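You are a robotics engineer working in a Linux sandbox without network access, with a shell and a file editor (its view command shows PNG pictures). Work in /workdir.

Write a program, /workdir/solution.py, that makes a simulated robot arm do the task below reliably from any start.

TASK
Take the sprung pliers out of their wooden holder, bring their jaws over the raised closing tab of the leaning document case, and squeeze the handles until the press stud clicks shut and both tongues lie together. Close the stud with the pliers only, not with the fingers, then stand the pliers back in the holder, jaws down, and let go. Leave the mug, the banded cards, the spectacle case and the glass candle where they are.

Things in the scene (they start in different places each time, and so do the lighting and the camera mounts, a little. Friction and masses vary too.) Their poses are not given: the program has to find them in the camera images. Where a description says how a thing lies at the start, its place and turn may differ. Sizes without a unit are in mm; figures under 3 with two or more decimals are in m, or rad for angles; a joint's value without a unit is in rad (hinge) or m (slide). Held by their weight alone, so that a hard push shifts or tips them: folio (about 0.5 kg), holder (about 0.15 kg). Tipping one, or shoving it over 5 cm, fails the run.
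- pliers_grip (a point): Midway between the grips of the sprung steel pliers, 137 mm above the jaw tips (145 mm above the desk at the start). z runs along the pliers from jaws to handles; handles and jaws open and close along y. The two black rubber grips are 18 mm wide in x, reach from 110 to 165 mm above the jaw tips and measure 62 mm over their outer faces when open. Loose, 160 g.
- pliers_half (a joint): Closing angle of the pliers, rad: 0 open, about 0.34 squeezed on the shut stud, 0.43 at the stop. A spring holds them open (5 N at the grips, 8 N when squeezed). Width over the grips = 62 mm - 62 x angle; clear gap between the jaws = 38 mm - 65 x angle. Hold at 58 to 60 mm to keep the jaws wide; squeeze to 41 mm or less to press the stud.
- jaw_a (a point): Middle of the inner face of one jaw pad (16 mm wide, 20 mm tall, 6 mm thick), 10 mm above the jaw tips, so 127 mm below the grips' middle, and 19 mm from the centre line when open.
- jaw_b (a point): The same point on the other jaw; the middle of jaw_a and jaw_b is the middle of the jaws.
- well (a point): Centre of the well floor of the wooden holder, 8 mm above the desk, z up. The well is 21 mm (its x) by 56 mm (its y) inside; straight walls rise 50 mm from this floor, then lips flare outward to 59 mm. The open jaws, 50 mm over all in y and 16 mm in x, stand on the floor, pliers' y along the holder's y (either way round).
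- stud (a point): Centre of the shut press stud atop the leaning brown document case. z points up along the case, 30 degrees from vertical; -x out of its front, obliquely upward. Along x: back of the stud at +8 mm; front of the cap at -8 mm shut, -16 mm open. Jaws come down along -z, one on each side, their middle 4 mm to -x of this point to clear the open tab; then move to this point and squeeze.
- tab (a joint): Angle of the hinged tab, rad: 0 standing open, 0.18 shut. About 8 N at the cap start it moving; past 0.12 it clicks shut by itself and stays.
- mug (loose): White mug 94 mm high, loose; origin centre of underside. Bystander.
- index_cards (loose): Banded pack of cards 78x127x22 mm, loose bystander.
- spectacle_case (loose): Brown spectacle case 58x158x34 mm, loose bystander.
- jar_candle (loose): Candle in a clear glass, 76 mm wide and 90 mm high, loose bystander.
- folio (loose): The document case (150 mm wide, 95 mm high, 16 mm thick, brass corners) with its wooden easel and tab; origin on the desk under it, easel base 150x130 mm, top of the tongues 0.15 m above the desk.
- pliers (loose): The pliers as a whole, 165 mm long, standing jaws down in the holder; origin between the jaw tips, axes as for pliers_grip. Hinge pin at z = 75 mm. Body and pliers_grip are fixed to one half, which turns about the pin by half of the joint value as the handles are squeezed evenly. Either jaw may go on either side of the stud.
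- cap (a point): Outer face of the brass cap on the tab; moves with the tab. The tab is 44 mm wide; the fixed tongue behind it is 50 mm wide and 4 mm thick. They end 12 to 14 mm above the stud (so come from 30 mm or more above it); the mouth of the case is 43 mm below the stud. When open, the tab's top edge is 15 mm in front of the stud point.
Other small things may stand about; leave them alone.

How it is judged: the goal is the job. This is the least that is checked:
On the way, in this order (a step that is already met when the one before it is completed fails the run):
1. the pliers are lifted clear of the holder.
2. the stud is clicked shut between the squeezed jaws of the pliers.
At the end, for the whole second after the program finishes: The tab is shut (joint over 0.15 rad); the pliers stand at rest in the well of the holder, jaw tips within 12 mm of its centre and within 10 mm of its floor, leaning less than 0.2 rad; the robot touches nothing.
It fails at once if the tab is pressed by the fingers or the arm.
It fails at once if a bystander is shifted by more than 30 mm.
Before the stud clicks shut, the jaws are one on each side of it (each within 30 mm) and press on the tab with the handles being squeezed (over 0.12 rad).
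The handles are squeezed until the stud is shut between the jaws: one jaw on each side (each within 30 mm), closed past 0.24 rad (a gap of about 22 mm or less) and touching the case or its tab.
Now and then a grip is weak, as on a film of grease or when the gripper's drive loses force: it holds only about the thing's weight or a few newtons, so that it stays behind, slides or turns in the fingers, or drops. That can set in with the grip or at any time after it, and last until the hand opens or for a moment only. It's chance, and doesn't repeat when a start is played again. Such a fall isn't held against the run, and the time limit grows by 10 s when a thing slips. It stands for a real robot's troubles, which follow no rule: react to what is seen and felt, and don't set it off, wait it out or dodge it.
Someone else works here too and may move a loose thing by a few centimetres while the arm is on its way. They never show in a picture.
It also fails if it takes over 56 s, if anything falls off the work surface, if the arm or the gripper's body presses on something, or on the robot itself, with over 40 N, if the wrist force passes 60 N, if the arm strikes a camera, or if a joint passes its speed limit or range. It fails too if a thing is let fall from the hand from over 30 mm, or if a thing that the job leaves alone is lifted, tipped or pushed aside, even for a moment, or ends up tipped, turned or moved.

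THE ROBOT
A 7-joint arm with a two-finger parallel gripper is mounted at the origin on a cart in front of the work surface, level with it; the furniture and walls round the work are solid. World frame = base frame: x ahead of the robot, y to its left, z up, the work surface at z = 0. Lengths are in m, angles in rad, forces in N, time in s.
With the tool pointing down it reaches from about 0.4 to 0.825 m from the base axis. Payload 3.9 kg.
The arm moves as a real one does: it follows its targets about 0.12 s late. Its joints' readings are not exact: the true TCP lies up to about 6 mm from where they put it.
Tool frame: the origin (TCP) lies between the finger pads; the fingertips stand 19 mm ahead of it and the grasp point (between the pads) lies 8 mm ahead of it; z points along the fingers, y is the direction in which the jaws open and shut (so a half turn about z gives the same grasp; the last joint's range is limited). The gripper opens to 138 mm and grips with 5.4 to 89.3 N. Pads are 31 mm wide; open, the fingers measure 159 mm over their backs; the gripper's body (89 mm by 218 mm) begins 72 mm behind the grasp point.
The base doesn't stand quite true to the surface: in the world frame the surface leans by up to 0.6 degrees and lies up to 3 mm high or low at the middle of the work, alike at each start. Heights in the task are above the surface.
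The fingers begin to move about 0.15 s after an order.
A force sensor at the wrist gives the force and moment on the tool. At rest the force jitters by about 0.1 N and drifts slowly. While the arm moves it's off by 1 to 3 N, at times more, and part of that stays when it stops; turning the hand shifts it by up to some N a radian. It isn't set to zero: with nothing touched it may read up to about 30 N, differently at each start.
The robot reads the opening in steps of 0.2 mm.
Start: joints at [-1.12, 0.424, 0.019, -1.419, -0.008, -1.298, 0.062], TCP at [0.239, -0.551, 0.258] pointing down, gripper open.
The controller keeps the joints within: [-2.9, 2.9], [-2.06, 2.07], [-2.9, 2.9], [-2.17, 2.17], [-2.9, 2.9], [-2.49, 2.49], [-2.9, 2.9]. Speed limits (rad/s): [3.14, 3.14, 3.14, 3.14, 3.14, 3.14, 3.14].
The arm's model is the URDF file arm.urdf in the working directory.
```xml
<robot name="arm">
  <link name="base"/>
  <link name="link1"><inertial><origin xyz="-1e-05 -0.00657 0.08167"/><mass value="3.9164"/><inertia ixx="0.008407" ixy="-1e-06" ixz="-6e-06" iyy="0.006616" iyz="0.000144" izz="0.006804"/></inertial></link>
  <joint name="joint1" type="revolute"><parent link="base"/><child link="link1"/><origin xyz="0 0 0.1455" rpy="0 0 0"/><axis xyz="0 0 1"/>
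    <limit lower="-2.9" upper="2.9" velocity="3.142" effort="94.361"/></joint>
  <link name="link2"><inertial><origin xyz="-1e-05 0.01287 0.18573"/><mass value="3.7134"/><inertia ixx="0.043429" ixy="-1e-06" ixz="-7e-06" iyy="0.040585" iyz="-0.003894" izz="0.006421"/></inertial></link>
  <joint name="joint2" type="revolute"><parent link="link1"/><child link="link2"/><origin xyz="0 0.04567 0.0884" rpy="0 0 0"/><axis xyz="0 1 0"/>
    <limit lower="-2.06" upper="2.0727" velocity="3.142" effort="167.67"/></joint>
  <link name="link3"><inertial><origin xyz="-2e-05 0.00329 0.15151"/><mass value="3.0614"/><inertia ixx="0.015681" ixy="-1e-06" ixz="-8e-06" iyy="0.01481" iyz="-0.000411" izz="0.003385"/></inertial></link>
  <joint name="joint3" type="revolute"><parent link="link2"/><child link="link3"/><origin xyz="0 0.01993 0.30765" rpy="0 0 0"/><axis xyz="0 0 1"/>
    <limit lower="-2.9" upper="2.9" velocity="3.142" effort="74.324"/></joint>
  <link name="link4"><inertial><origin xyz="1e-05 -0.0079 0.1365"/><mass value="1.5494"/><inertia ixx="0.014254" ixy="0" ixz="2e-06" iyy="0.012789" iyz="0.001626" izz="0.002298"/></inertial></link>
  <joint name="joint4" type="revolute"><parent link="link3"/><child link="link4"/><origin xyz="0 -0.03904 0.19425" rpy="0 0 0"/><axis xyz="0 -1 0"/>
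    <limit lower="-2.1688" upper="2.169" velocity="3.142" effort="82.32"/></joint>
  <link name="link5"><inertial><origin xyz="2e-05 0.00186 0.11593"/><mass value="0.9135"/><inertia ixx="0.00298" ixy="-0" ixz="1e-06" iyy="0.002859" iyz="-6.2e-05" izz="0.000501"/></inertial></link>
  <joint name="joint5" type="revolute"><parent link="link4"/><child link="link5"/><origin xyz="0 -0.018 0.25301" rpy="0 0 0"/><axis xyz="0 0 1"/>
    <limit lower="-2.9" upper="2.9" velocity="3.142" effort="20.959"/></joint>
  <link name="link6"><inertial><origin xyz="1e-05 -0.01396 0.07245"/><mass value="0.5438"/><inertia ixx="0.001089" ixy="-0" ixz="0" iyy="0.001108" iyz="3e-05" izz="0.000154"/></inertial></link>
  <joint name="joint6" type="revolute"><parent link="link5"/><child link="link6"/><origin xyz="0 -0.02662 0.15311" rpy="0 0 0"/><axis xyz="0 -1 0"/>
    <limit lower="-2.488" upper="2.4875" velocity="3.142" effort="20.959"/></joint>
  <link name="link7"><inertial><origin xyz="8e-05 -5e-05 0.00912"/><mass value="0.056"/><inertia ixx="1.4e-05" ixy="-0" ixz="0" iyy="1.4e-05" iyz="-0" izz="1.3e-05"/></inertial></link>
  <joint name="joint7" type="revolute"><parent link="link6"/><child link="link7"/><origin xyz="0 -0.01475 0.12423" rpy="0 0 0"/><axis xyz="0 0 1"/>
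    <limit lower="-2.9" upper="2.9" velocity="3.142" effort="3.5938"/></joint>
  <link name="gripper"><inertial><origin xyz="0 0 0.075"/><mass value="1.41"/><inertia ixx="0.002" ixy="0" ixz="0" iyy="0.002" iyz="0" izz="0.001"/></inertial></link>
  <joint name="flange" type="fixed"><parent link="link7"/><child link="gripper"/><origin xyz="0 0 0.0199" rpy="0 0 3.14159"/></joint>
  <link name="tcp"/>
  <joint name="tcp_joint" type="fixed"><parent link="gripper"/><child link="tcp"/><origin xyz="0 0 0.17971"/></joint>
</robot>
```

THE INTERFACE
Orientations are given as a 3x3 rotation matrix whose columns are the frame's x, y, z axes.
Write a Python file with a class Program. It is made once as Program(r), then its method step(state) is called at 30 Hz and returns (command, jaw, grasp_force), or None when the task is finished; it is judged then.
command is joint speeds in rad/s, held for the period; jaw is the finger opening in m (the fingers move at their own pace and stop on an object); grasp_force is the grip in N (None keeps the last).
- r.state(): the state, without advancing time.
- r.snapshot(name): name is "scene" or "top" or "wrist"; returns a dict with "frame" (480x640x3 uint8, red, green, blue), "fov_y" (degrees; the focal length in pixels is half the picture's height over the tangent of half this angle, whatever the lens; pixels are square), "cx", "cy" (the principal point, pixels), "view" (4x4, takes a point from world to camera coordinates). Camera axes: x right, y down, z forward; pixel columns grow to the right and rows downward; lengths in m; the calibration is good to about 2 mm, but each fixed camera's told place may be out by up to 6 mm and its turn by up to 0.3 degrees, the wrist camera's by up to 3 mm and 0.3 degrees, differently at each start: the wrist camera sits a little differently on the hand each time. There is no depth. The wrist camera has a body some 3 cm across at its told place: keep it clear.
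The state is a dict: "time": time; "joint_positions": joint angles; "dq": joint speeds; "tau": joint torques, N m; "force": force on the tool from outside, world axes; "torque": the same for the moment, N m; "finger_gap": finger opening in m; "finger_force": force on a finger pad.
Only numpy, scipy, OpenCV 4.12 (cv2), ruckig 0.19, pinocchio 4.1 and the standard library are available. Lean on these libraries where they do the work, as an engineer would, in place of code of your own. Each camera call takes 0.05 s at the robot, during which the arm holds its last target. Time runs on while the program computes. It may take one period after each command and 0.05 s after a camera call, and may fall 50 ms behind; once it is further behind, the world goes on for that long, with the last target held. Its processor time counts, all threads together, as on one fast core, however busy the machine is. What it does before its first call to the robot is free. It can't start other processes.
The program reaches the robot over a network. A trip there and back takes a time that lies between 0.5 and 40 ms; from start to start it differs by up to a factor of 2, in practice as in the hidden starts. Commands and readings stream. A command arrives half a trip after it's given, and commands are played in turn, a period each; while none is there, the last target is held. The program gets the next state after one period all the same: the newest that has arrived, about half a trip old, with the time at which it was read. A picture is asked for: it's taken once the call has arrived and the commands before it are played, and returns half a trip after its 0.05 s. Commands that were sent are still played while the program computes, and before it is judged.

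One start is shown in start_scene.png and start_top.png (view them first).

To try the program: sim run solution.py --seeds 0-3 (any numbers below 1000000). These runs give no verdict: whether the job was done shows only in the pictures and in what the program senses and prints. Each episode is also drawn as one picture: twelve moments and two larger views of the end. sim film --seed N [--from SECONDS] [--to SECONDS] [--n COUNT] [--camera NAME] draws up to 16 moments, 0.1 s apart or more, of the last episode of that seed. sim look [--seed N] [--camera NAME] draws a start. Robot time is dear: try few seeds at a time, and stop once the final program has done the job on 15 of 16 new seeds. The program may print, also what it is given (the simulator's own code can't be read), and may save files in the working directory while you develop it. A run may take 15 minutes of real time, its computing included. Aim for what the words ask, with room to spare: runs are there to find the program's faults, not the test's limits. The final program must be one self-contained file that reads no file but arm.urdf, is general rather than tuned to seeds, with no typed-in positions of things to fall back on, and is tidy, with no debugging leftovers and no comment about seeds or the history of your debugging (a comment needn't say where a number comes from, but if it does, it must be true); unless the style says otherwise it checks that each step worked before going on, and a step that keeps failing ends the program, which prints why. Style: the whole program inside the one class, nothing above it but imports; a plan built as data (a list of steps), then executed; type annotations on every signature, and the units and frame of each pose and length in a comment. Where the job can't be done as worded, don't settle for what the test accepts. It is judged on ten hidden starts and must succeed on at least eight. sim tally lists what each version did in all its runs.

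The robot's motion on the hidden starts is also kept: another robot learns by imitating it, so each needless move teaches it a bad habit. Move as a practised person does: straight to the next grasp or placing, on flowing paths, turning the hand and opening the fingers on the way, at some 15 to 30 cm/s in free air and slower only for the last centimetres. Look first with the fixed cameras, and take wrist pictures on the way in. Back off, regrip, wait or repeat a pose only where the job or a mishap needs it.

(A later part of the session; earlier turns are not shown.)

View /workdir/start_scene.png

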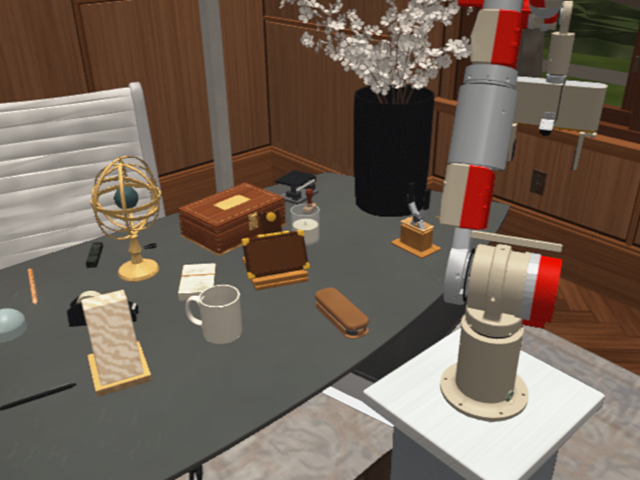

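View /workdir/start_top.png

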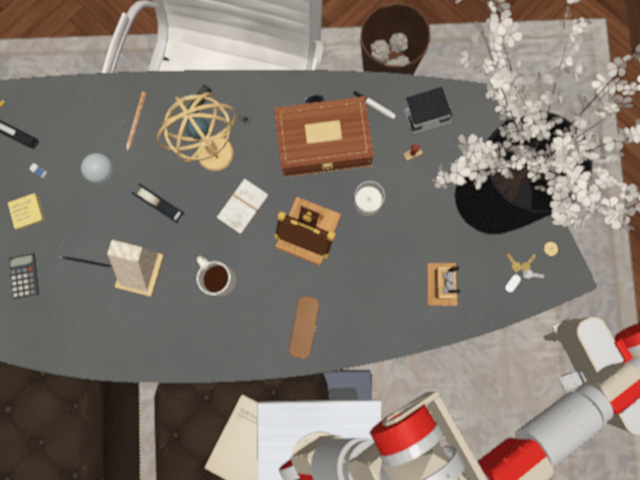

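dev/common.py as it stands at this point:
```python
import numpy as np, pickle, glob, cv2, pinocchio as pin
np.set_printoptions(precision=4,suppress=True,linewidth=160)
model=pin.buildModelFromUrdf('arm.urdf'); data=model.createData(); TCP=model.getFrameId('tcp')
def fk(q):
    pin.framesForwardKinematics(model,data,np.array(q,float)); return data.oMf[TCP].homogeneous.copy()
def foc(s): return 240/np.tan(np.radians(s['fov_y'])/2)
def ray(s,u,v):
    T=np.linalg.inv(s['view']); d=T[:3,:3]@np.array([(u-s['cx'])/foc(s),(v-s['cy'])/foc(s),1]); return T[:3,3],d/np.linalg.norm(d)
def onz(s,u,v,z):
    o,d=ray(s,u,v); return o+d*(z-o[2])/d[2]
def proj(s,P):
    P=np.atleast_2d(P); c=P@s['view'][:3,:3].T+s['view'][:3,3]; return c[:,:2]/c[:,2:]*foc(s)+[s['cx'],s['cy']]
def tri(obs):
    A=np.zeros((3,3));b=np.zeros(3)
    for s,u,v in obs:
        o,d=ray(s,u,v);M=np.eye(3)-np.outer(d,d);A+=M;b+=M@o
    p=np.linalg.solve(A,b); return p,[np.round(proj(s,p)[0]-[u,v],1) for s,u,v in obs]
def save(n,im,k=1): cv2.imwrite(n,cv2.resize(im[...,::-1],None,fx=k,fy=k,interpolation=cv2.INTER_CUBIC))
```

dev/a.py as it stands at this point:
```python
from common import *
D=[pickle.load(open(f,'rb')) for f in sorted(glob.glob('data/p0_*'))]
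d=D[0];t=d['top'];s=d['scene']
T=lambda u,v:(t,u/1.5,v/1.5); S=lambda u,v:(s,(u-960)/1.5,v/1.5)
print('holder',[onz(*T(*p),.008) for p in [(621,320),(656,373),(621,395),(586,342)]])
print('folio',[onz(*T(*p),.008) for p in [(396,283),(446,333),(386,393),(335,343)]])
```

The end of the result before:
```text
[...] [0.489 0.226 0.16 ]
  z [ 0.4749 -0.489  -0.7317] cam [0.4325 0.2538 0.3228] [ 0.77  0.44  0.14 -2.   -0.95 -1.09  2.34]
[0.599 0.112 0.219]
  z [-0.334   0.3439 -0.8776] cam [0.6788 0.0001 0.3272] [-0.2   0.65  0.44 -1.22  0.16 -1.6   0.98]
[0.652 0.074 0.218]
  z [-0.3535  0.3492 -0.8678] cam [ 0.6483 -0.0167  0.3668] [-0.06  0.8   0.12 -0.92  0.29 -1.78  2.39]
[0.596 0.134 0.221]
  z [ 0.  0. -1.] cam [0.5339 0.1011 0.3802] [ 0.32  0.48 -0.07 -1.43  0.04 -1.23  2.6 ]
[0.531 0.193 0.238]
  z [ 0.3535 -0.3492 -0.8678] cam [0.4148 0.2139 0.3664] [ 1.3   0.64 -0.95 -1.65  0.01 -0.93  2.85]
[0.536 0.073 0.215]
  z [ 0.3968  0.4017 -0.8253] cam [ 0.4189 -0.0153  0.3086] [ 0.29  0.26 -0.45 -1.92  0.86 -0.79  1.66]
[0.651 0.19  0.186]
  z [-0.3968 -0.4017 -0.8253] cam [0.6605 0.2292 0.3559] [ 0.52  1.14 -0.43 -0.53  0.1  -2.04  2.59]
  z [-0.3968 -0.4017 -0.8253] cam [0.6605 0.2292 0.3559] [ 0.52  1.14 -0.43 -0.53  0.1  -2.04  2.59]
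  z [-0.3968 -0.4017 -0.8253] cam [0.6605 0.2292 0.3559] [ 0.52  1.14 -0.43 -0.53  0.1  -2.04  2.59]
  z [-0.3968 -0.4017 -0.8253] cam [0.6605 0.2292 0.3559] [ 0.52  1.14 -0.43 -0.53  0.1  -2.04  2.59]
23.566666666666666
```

```bash
cd /workdir; sim run dev/probe1.py --seeds 1 | grep -v '^    \['; cat > dev/a.py <<'E'
from common import *
S,L=pickle.load(open('data/p1.pkl','rb'))
for i,s in enumerate(S):
    save(f'data/v{i}.png',s['frame'])
    print(i,s['before']['time'],s['state']['time'],s['state']['finger_gap'],(s['state']['joint_positions']-s['qc']), (np.linalg.inv(fk(s['state']['joint_positions']))@np.linalg.inv(s['view']))[:3,3])
f=[s['frame'] for s in S[3:19]]
for k in range(2): save(f'data/m{k}.png',np.vstack([np.hstack(f[k*7+i*3:k*7+i*3+3]) for i in range(3)]))
E
python3 dev/a.py
```

View /workdir/data/m0.png

View /workdir/data/m1.png

```text
seed 1: ran (25.82 s)
  peaks (forces smoothed over 0.04 s; joint_speed as a share of its limit): {'wrist_N': 10.94, 'joint_speed': 0.96}
  printed:
seed 1 drawn, picture: /workdir/pics/film_3_1.png
1 run
0 0.0 0.05 0.137532 [ 0.      0.      0.     -0.0001  0.      0.0017 -0.    ] [-0.4512 -0.321  -1.1485]
1 0.05 0.1 0.137532 [ 0.0001  0.0012  0.0002 -0.0011  0.0004  0.0011 -0.    ] [-1.5074  0.0815 -0.5023]
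2 0.1 0.15 0.137532 [ 0.0002 -0.0001 -0.      0.     -0.     -0.0001 -0.    ] [ 0.0671  0.0208 -0.1594]
3 2.7833 2.8333 0.137061 [-0.0039 -0.01   -0.0072  0.0071 -0.0036 -0.0025 -0.0038] [ 0.0669  0.0209 -0.1609]
4 4.0333 4.0833 0.137061 [-0.0051 -0.0087 -0.0069  0.0081 -0.0029 -0.0006  0.0001] [ 0.0671  0.0208 -0.1607]
5 5.1833 5.2333 0.137061 [-0.0036 -0.0073 -0.0071  0.0097 -0.0029 -0.0031 -0.0056] [ 0.0672  0.0207 -0.1606]
6 6.8333 6.8833 0.137061 [-0.0057 -0.0112 -0.0058  0.0081 -0.0029 -0.0021 -0.0003] [ 0.0673  0.021  -0.1611]
7 8.2833 8.3417 0.137061 [-0.0027 -0.0078 -0.0038  0.0072 -0.0045 -0.0048 -0.0054] [ 0.0668  0.0186 -0.1612]
8 10.7083 10.7583 0.137061 [-0.007  -0.0096 -0.0148  0.0079 -0.0036 -0.0028 -0.0027] [ 0.0663  0.0203 -0.1608]
9 11.9917 12.0417 0.137061 [-0.0093 -0.0097 -0.0041  0.0103 -0.0026 -0.0009 -0.0028] [ 0.0662  0.0203 -0.1617]
10 13.875 13.925 0.137061 [ 0.0043 -0.0099 -0.008   0.0062 -0.0041 -0.0024 -0.0025] [ 0.0681  0.0222 -0.1613]
11 16.0917 16.1417 0.137061 [-0.0035 -0.0091 -0.0046  0.008  -0.003  -0.0024 -0.0018] [ 0.067   0.0209 -0.1608]
12 17.1083 17.1583 0.137061 [-0.0081 -0.0066 -0.0072  0.0102 -0.0006 -0.0036 -0.0046] [ 0.0664  0.0213 -0.1606]
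13 18.1583 18.2083 0.137061 [-0.0054 -0.0134 -0.005   0.0088 -0.0039 -0.004  -0.0036] [ 0.067   0.0207 -0.1613]
14 19.5083 19.5583 0.137061 [-0.0018 -0.0101 -0.0081  0.0073 -0.0059 -0.0016 -0.0043] [ 0.0666  0.0216 -0.1605]
15 21.325 21.375 0.137061 [-0.0032 -0.0084 -0.0072  0.0062 -0.0003 -0.0001 -0.0009] [ 0.0667  0.0212 -0.1606]
16 22.375 22.425 0.100009 [-0.0046 -0.0083 -0.0062  0.008  -0.0032 -0.0024 -0.0029] [ 0.067   0.0209 -0.1608]
17 23.425 23.475 0.059032 [-0.0046 -0.0083 -0.0062  0.008  -0.0032 -0.0024 -0.0029] [ 0.067   0.0209 -0.1608]
18 24.475 24.525 0.040035 [-0.0046 -0.0083 -0.0062  0.008  -0.0032 -0.0024 -0.0029] [ 0.067   0.0209 -0.1608]
```

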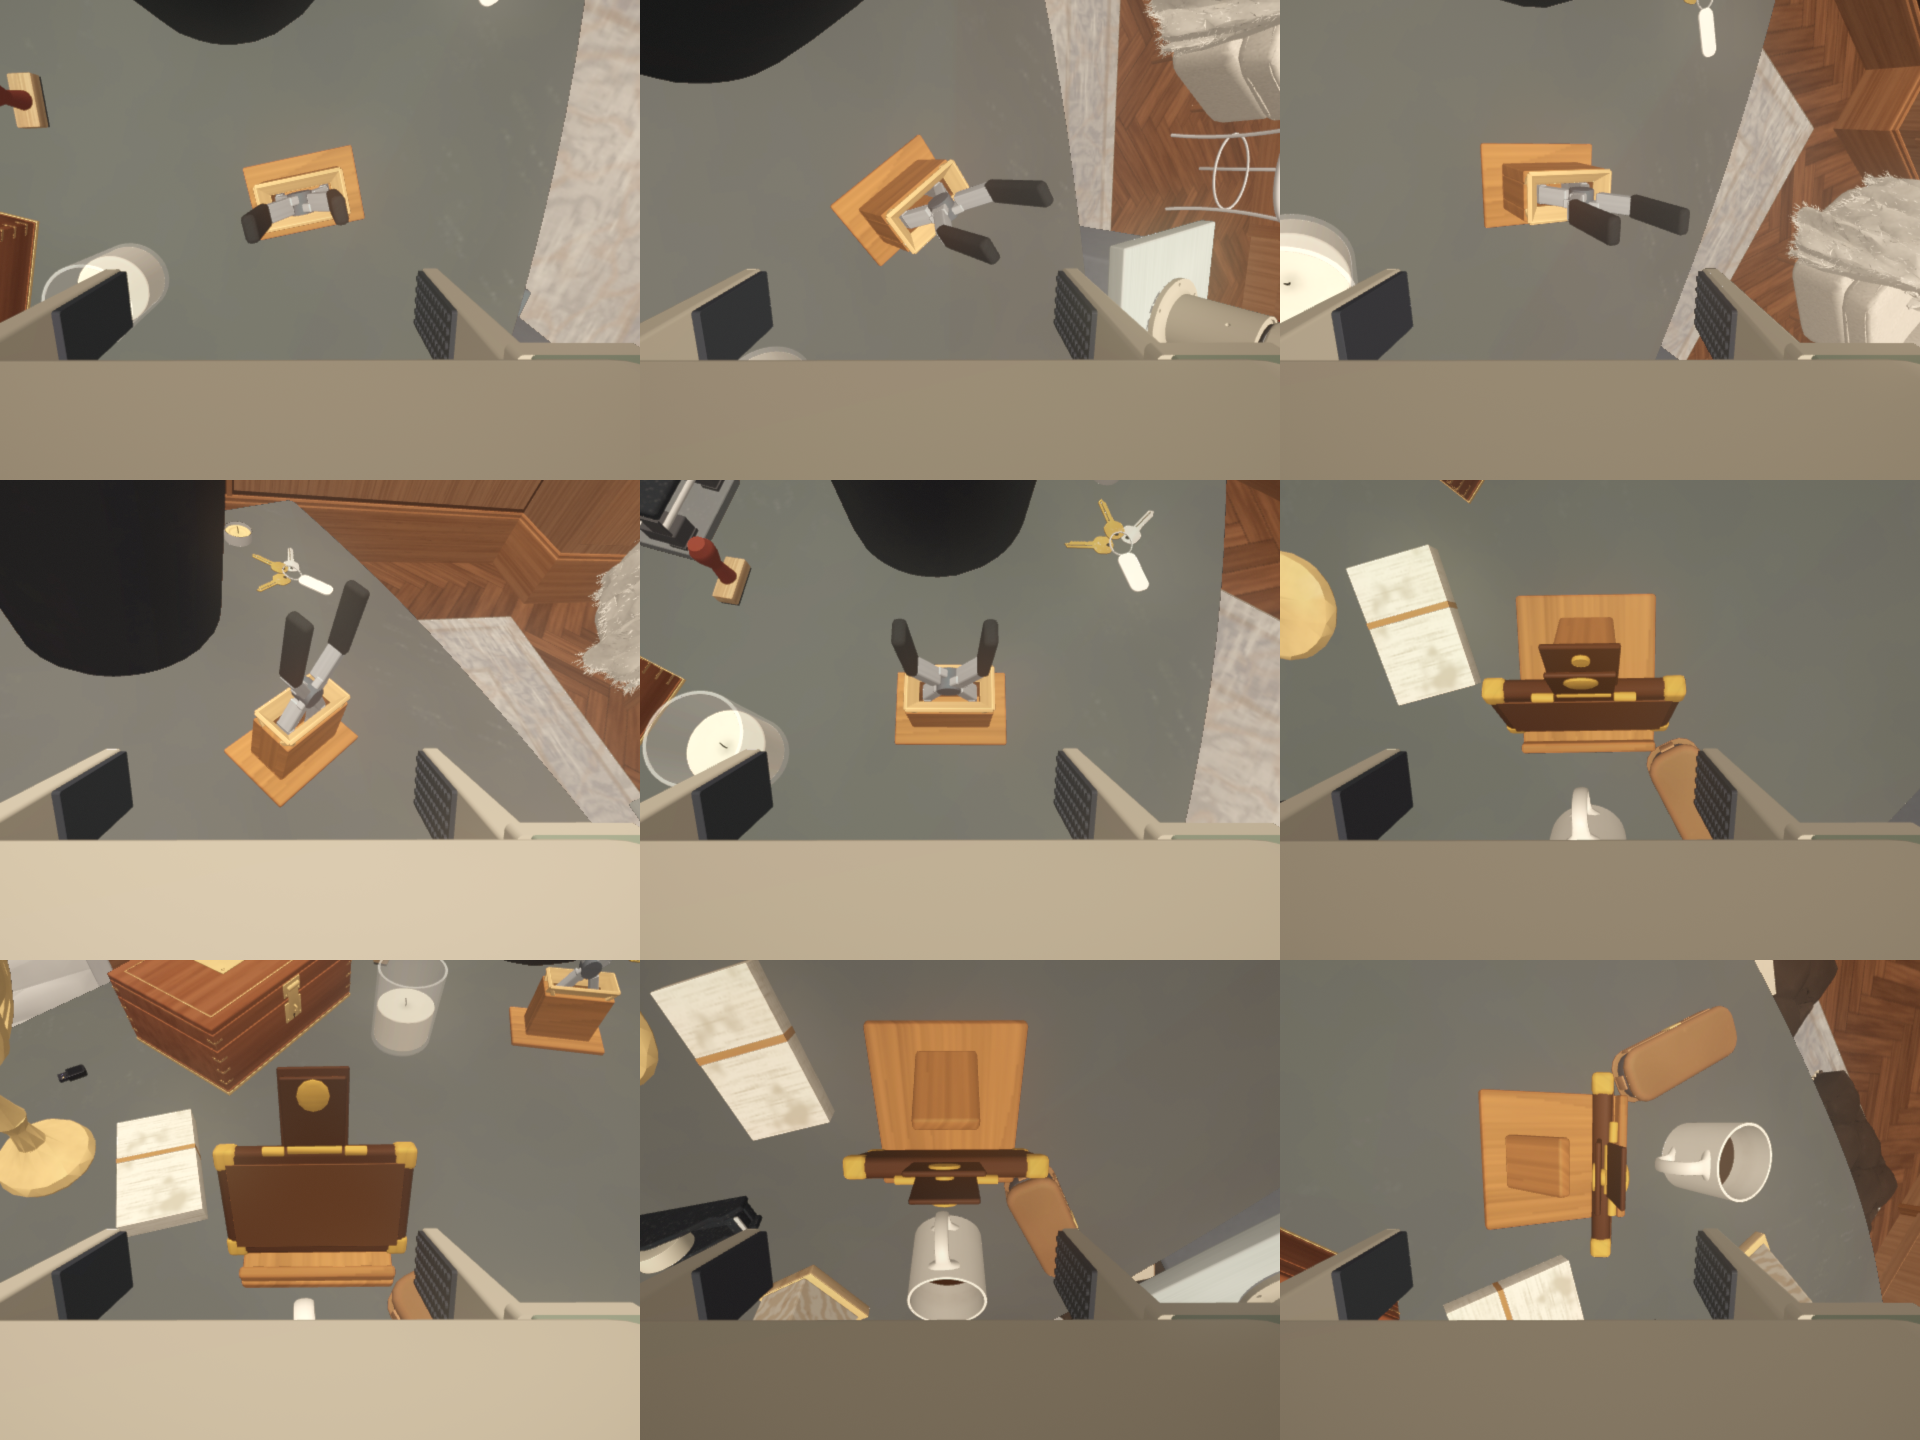

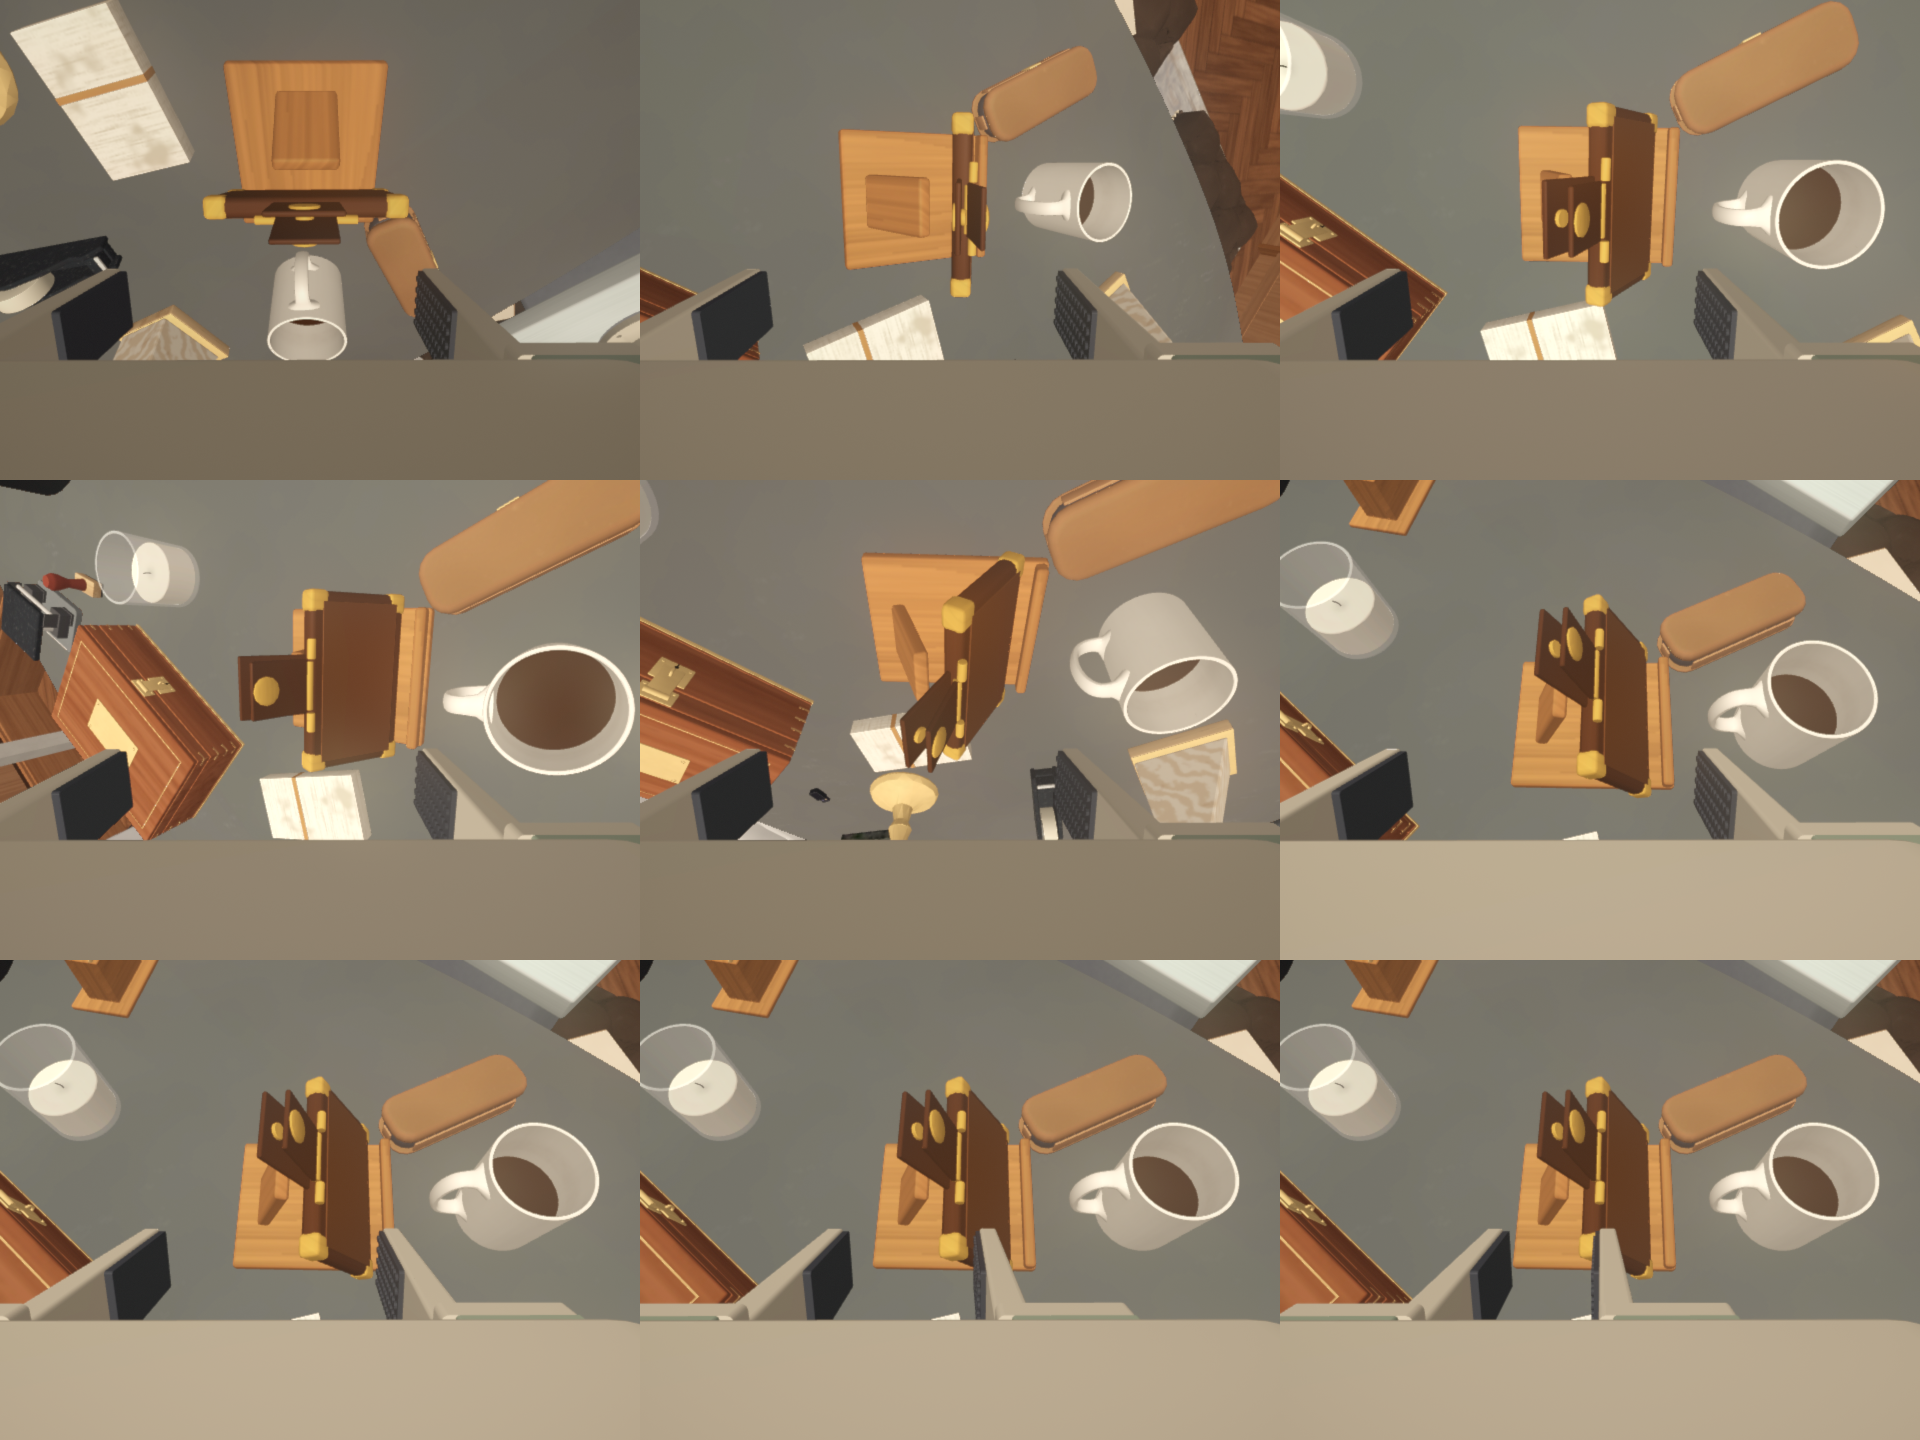

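```bash
cd /workdir; cat > dev/a.py <<'E'
from common import *
S,L=pickle.load(open('data/p1.pkl','rb'))
def crop(i,x,y,w=240,h=240,k=4):
    im=cv2.resize(S[i]['frame'][y:y+h,x:x+w],None,fx=k,fy=k,interpolation=cv2.INTER_CUBIC); return im
save('data/m0.png',np.vstack([np.hstack([crop(3,180,80),crop(4,180,80)]),np.hstack([crop(6,180,95),crop(7,190,80)])]))
save('data/m1.png',np.vstack([np.hstack([crop(8,180,80),crop(9,190,95)]),np.hstack([crop(14,190,60),crop(15,200,90)])]))
E
python3 dev/a.py
```

View /workdir/data/m0.png

View /workdir/data/m1.png

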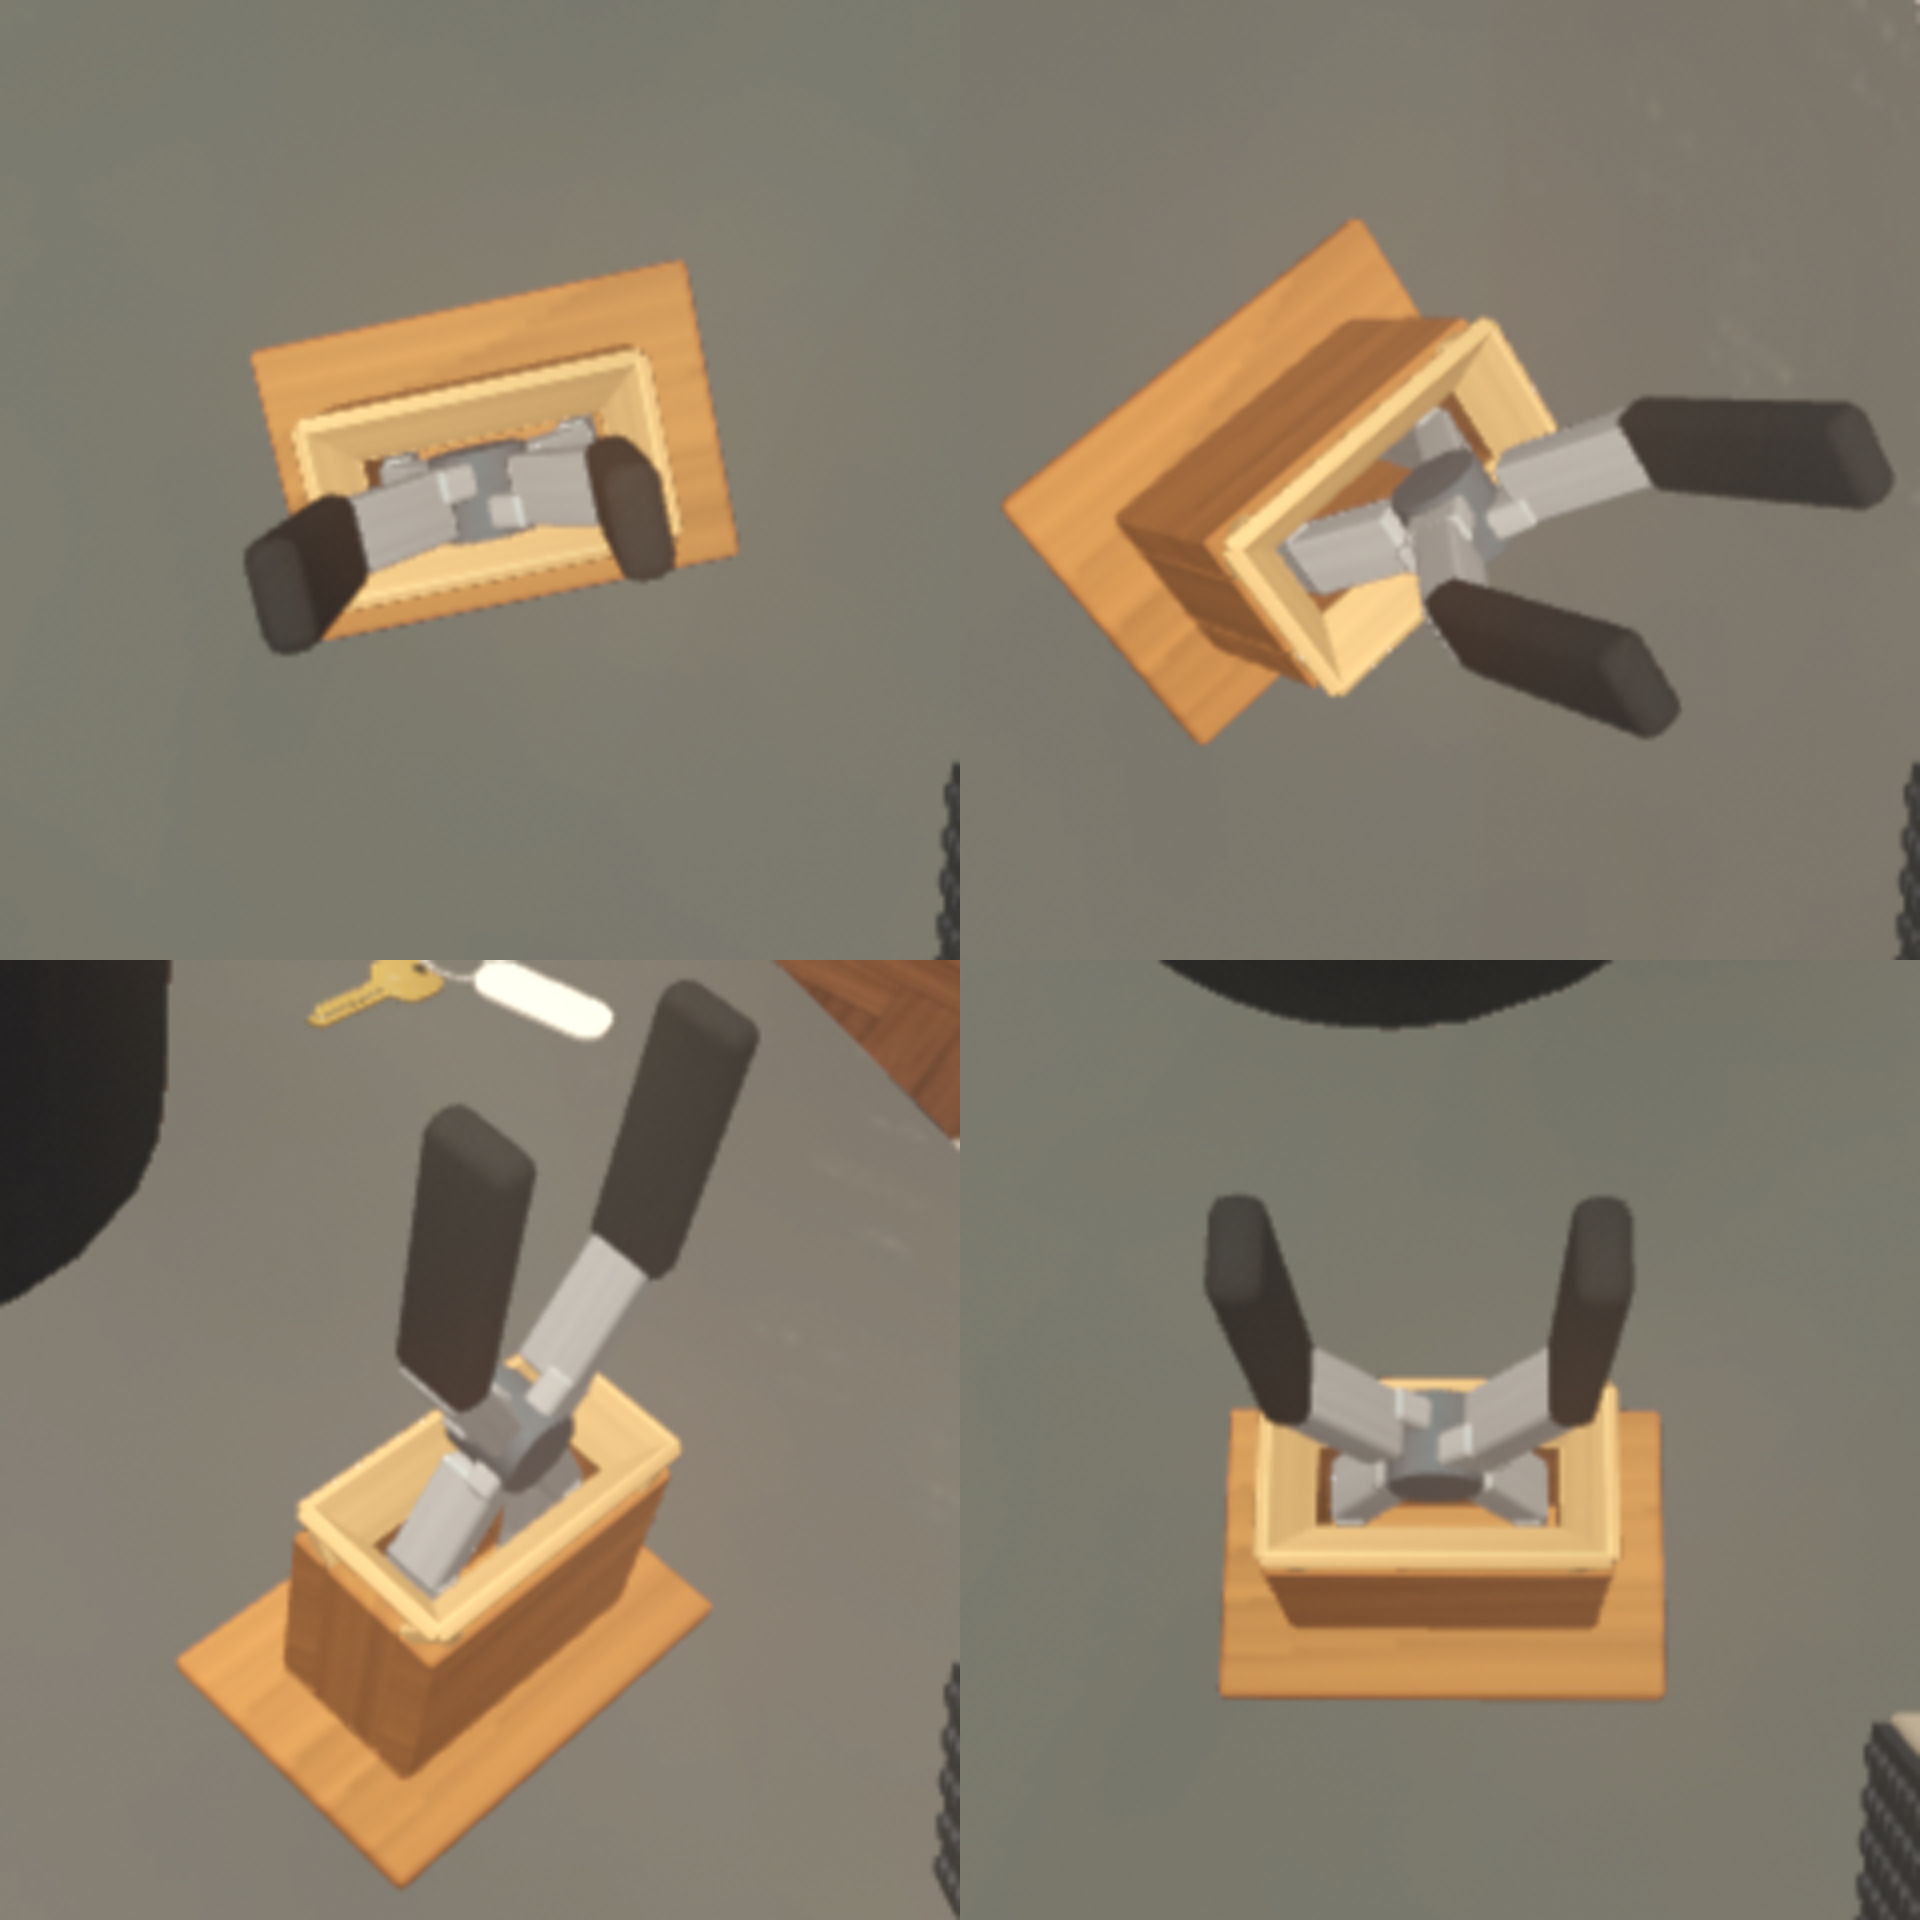

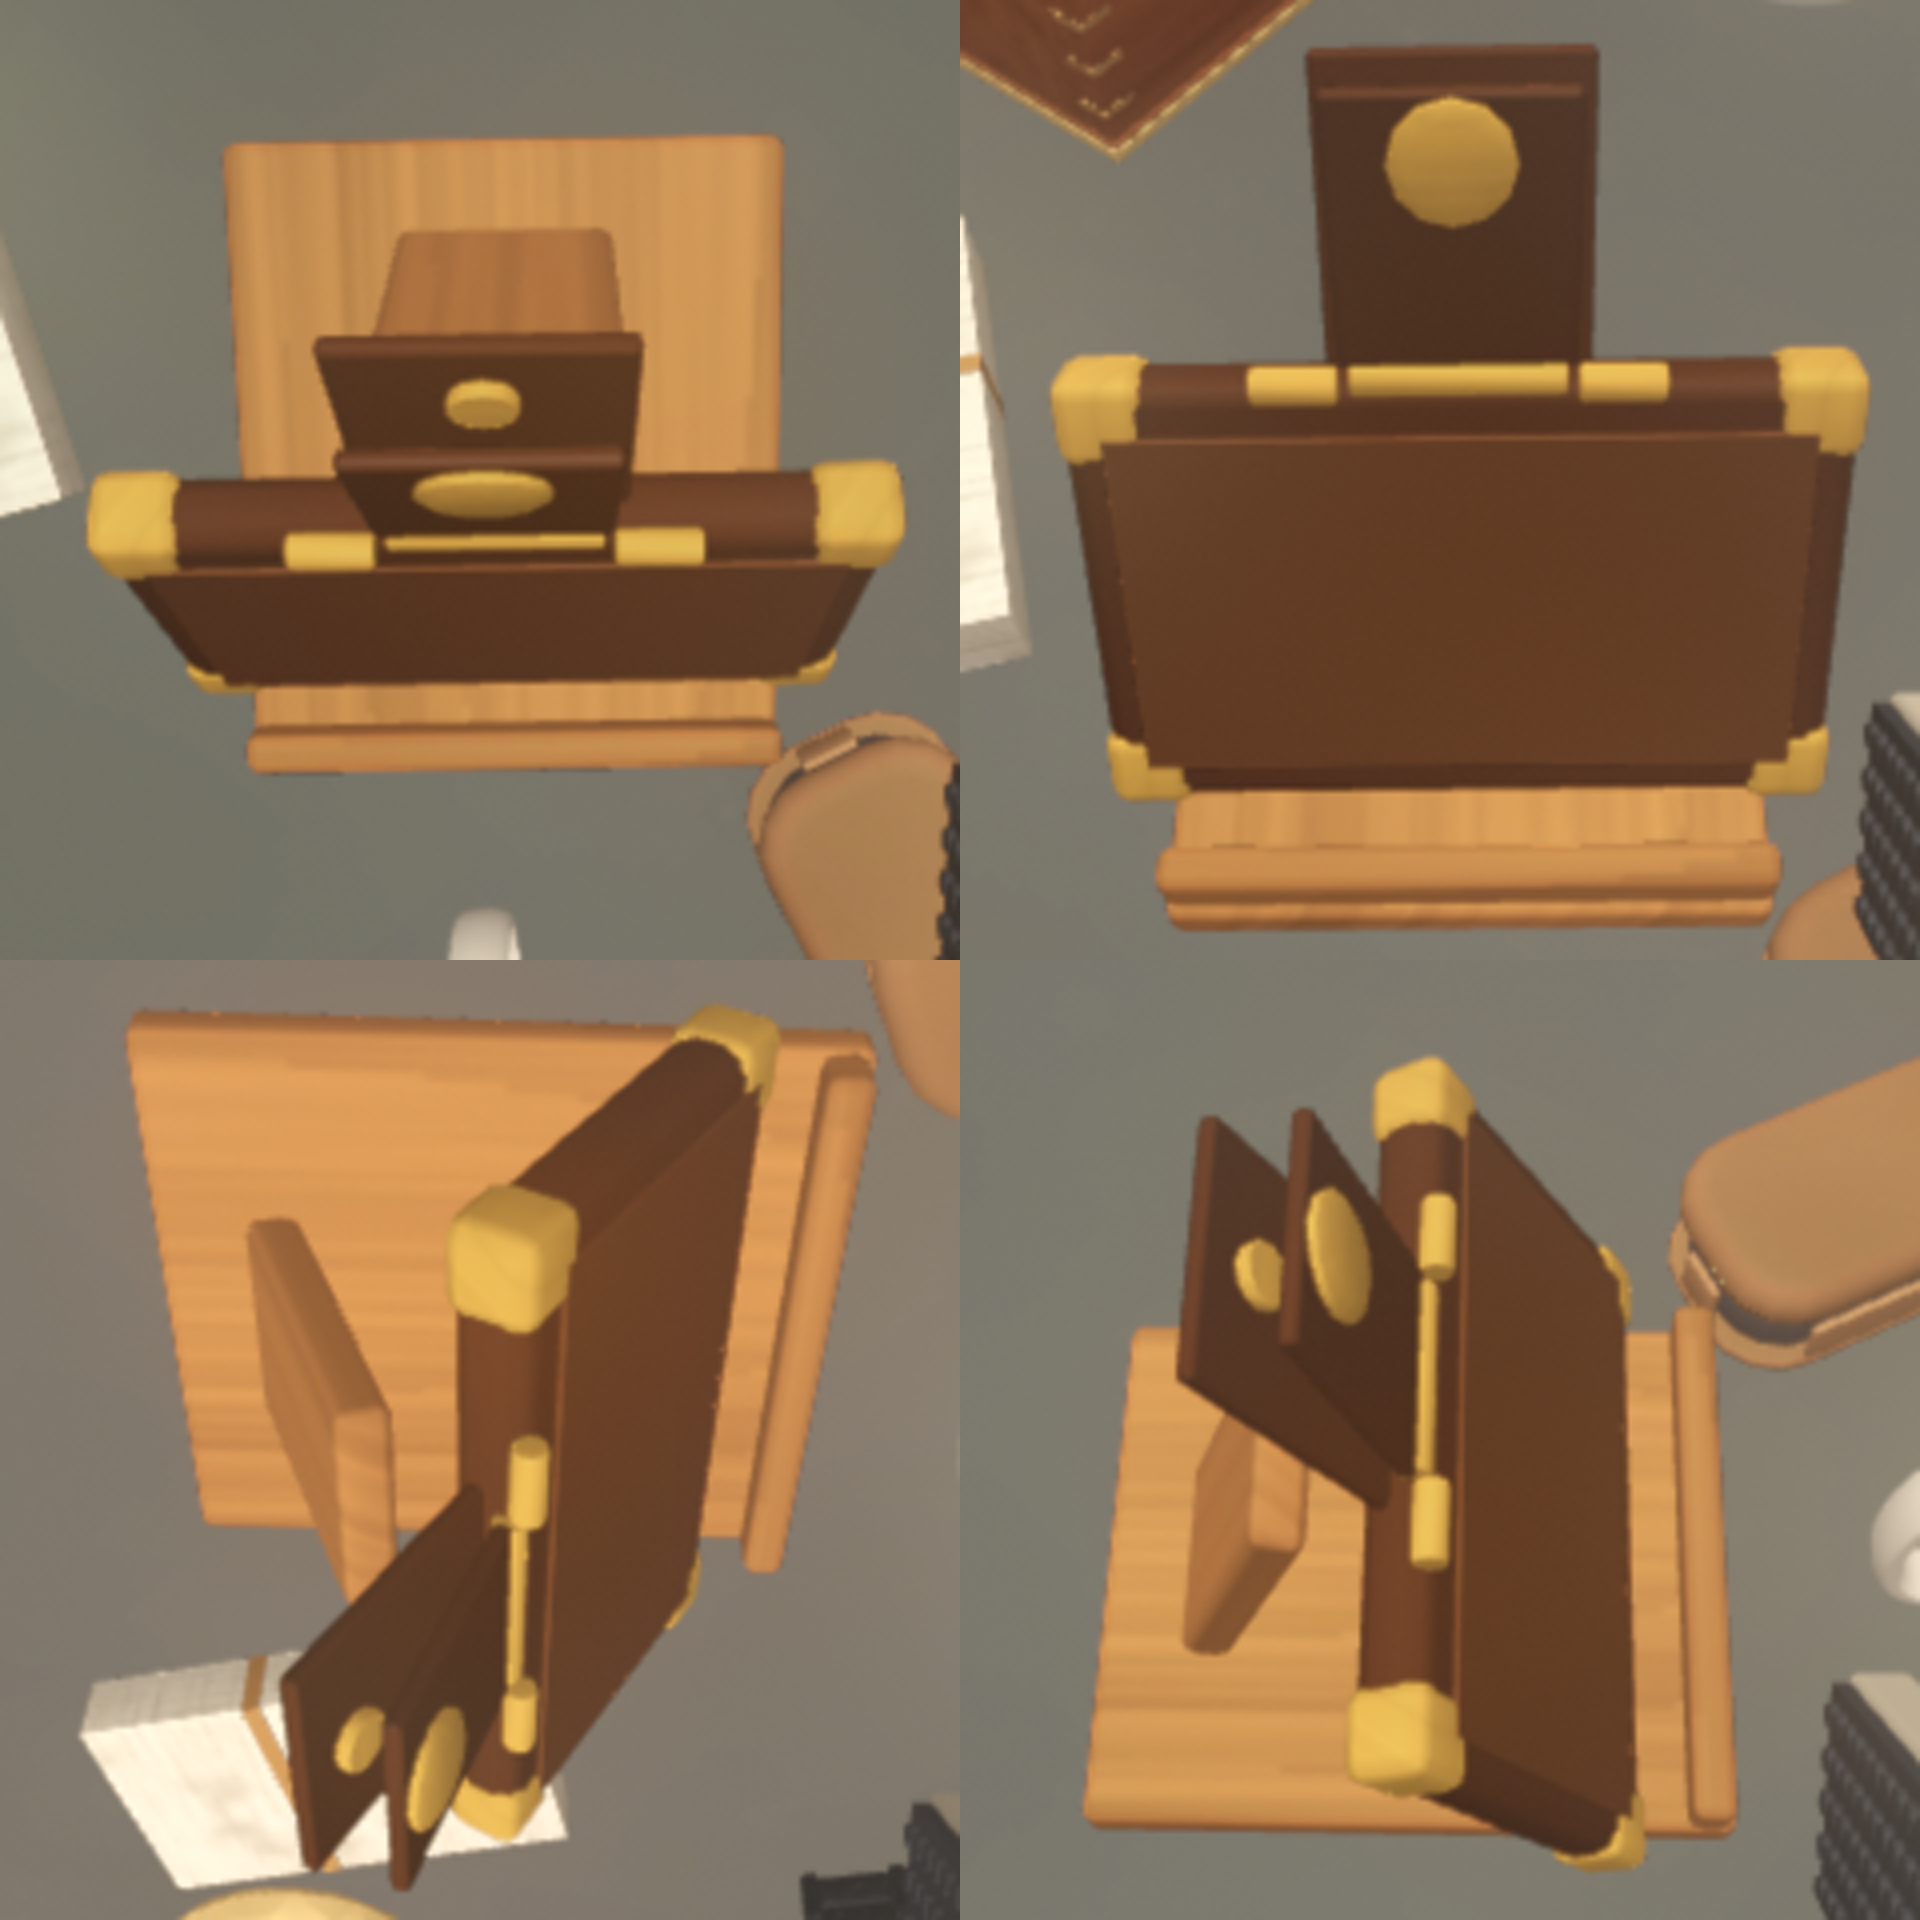

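```bash
cd /workdir; cat > dev/a.py <<'E'
from common import *
S,L=pickle.load(open('data/p1.pkl','rb'))
O={3:(180,80,0,0),4:(180,80,960,0),6:(180,95,0,960),7:(190,80,960,960),8:(180,80,0,0),9:(190,95,960,0),14:(190,60,0,960),15:(200,90,960,960)}
def P(i,u,v):
    x,y,a,b=O[i]; return (S[i],x+(u-a+.5)/4-.5,y+(v-b+.5)/4-.5)
def t(*o):
    p,e=tri([P(*x) for x in o]); return p,np.abs(e).max()
A=t((3,250,353),(4,1001,507),(7,1231,1410));B=t((3,685,259),(4,1357,216),(7,1660,1412));C=t((3,740,553),(6,713,1606),(7,1666,1698));D=t((4,1203,747),(6,401,1888),(7,1219,1697))
print(A,B,C,D,sep='\n')
c=(A[0]+B[0]+C[0]+D[0])/4;y=B[0]-A[0]+C[0]-D[0];y[2]=0;y/=np.linalg.norm(y);R=np.array([np.cross(y,[0,0,1]),y,[0,0,1]]);c[2]-=.008
print('holder',c,np.arctan2(R[0,1],R[0,0]))
def l(n,*o):
    p,e=t(*o);print(n,(R@(p-c)*1000).round(1),e)
l('A',(3,250,353),(4,1001,507),(7,1231,1410))
l('wallbot',(6,405,1780),(7,1291,1628),(4,1212,647))
l('walltop',(6,431,1667),(7,1262,1574),(4,1313,686))
l('lip',(6,437,1638),(7,1258,1560),(4,1336,695))
l('lip2',(6,682,1446),(7,1618,1562))
l('lip3',(6,299,1512),(4,1224,550),(3,293,428))
l('grip top',(6,707,1012),(7,1602,1250),(4,1862,452),(3,637,520))
l('grip top2',(6,480,1143),(7,1236,1250),(4,1640,685),(3,281,597))
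l('grip bot',(6,595,1234),(7,1549,1347),(4,1620,414),(3,587,450))
l('pin face',(6,538,1455),(7,1436,1488))
l('block',(6,550,1388),(7,1458,1443),(4,1513,517),(3,508,511))
l('knee',(6,388,1552),(7,1333,1465),(4,1285,548))
l('knee2',(6,432,1590),(7,1333,1522),(4,1322,595))
print('folio')
A=t((8,222,144),(14,203,1524),(15,1083,1828));B=t((8,784,135),(14,127,1025),(15,1134,1328))
print(A,B)
a=t((8,132,520),(9,1100,405),(14,497,1805),(15,1405,1738));b=t((8,858,510),(9,1823,395),(14,513,1258),(15,1424,1100));print(a,b)
y=a[0]-b[0];y[2]=0;y/=np.linalg.norm(y);R=np.array([np.cross(y,[0,0,1]),y,[0,0,1]]);c=(A[0]+B[0])/2-R[0]*.075;c[2]=0
print(c,np.arctan2(R[0,1],R[0,0]))
Q=pin.exp3(np.array([0,np.pi/6,0]))
def l(n,*o):
    p,e=t(*o);p=R@(p-c)*1000;print(n,p.round(1),(Q.T@p).round(1),e)
l('base',(8,222,144),(14,203,1524),(15,1083,1828))
l('corner',(8,132,520),(9,1100,405),(14,497,1805),(15,1405,1738))
l('corner',(8,858,510),(9,1823,395),(14,513,1258),(15,1424,1100))
l('cornerlow',(9,1785,762),(14,728,1050))
l('cap',(8,483,495),(9,1452,162),(14,437,1770),(15,1339,1256))
l('socket',(8,483,405),(14,360,1740),(15,1260,1275))
l('tongue',(8,640,338),(9,1596,49),(14,290,1678),(15,1211,1120))
l('tongue',(8,318,343),(9,1309,53),(14,315,1866),(15,1186,1378))
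l('tab',(8,622,455),(9,1582,90),(14,393,1722),(15,1303,1112))
l('tab',(8,337,460),(9,1317,94),(14,402,1886),(15,1290,1340))
l('knuckle',(8,660,546),(9,1624,381),(14,529,1483),(15,1437,1238))
l('knuckle',(8,330,552),(9,1292,385),(14,519,1716),(15,1430,1522))
l('pin',(8,495,545),(9,1458,380),(14,516,1607),(15,1427,1375))
l('ledge',(8,778,742),(9,1778,866),(14,852,1080),(15,1693,1310))
l('ledge',(8,250,752),(9,1160,872),(14,762,1570),(15,1713,1818))
l('propfoot',(8,398,233),(15,1184,1645))
l('propfoot',(8,611,229),(14,248,1228))
l('proptop',(14,362,1412),(15,1280,1400))
l('panel',(9,1819,436),(8,850,566),(14,568,1285))
E
python3 dev/a.py
```

```text
(array([ 0.5989, -0.2789,  0.0008]), np.float64(0.7))
(array([ 0.5054, -0.3392, -0.0016]), np.float64(0.1))
(array([ 0.465 , -0.2758, -0.0003]), np.float64(0.7))
(array([ 0.558 , -0.2159,  0.0011]), np.float64(0.9))
holder [ 0.5318 -0.2774 -0.008 ] 2.1431237637354634
A [-37.6 -55.6   8.8] 0.7
wallbot [ 20.  -37.9   9.6] 1.1
walltop [ 19.9 -37.4  61.9] 1.2
lip [ 19.6 -37.1  72.4] 1.2
lip2 [19.8 38.7 70.6] 0.7
lip3 [-19.9 -37.4  72.6] 0.9
grip top [ -0.2  28.9 175.9] 2.1
grip top2 [  0.2 -25.9 176.9] 2.3
grip bot [ -7.2  23.6 122.8] 3.1
pin face [ 8.3  0.5 87.3] 1.3
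block [  3.6   5.4 100.5] 1.1
knee [ -6.4 -23.2  58.5] 1.3
knee2 [  6.8 -23.   59. ] 1.6
folio
(array([0.6724, 0.1156, 0.0114]), np.float64(4.5)) (array([0.5782, 0.0248, 0.0089]), np.float64(4.1))
(array([0.6193, 0.1737, 0.0965]), np.float64(6.5)) (array([0.5203, 0.078 , 0.0933]), np.float64(4.3))
[0.5732 0.1241 0.    ] -0.8024875565832794
base [75.1 65.4 11.4] [59.3 65.4 47.4] 4.5
corner [-3.6 67.6 96.5] [-51.4  67.6  81.8] 6.5
corner [ -3.6 -70.1  93.3] [-49.8 -70.1  79. ] 4.3
cornerlow [-44.5 -68.4  12. ] [-44.5 -68.4 -11.8] 3.4
cap [  7.   -1.4 144.5] [-66.2  -1.4 128.6] 5.2
socket [ 21.3  -1.6 140.7] [-51.8  -1.6 132.5] 6.1
tongue [ 30.2 -26.1 146.6] [-47.1 -26.1 142.1] 4.4
tongue [ 30.   23.1 147.7] [-47.9  23.1 143. ] 4.8
tab [ 13.5 -23.  152.9] [-64.8 -23.  139.2] 5.0
tab [ 13.2  19.9 154.1] [-65.6  19.9 140.1] 5.2
knuckle [ -7.6 -31.4 103.3] [-58.3 -31.4  85.7] 4.3
knuckle [ -7.7  29.3 104.7] [-59.   29.3  86.9] 4.8
pin [ -6.6  -1.  103.8] [-57.6  -1.   86.6] 4.8
ledge [-69.9 -65.1  18.2] [-69.7 -65.1 -19.2] 4.7
ledge [-69.9  64.7  21. ] [-71.   64.7 -16.8] 4.9
propfoot [51.5 24.8 22.6] [33.3 24.8 45.3] 1.7
propfoot [ 53.8 -25.2  16.8] [ 38.1 -25.2  41.5] 4.0
proptop [ 28.6 -15.8  66.4] [ -8.4 -15.8  71.8] 0.3
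panel [-14.4 -67.1  94.1] [-59.5 -67.1  74.4] 6.8
```

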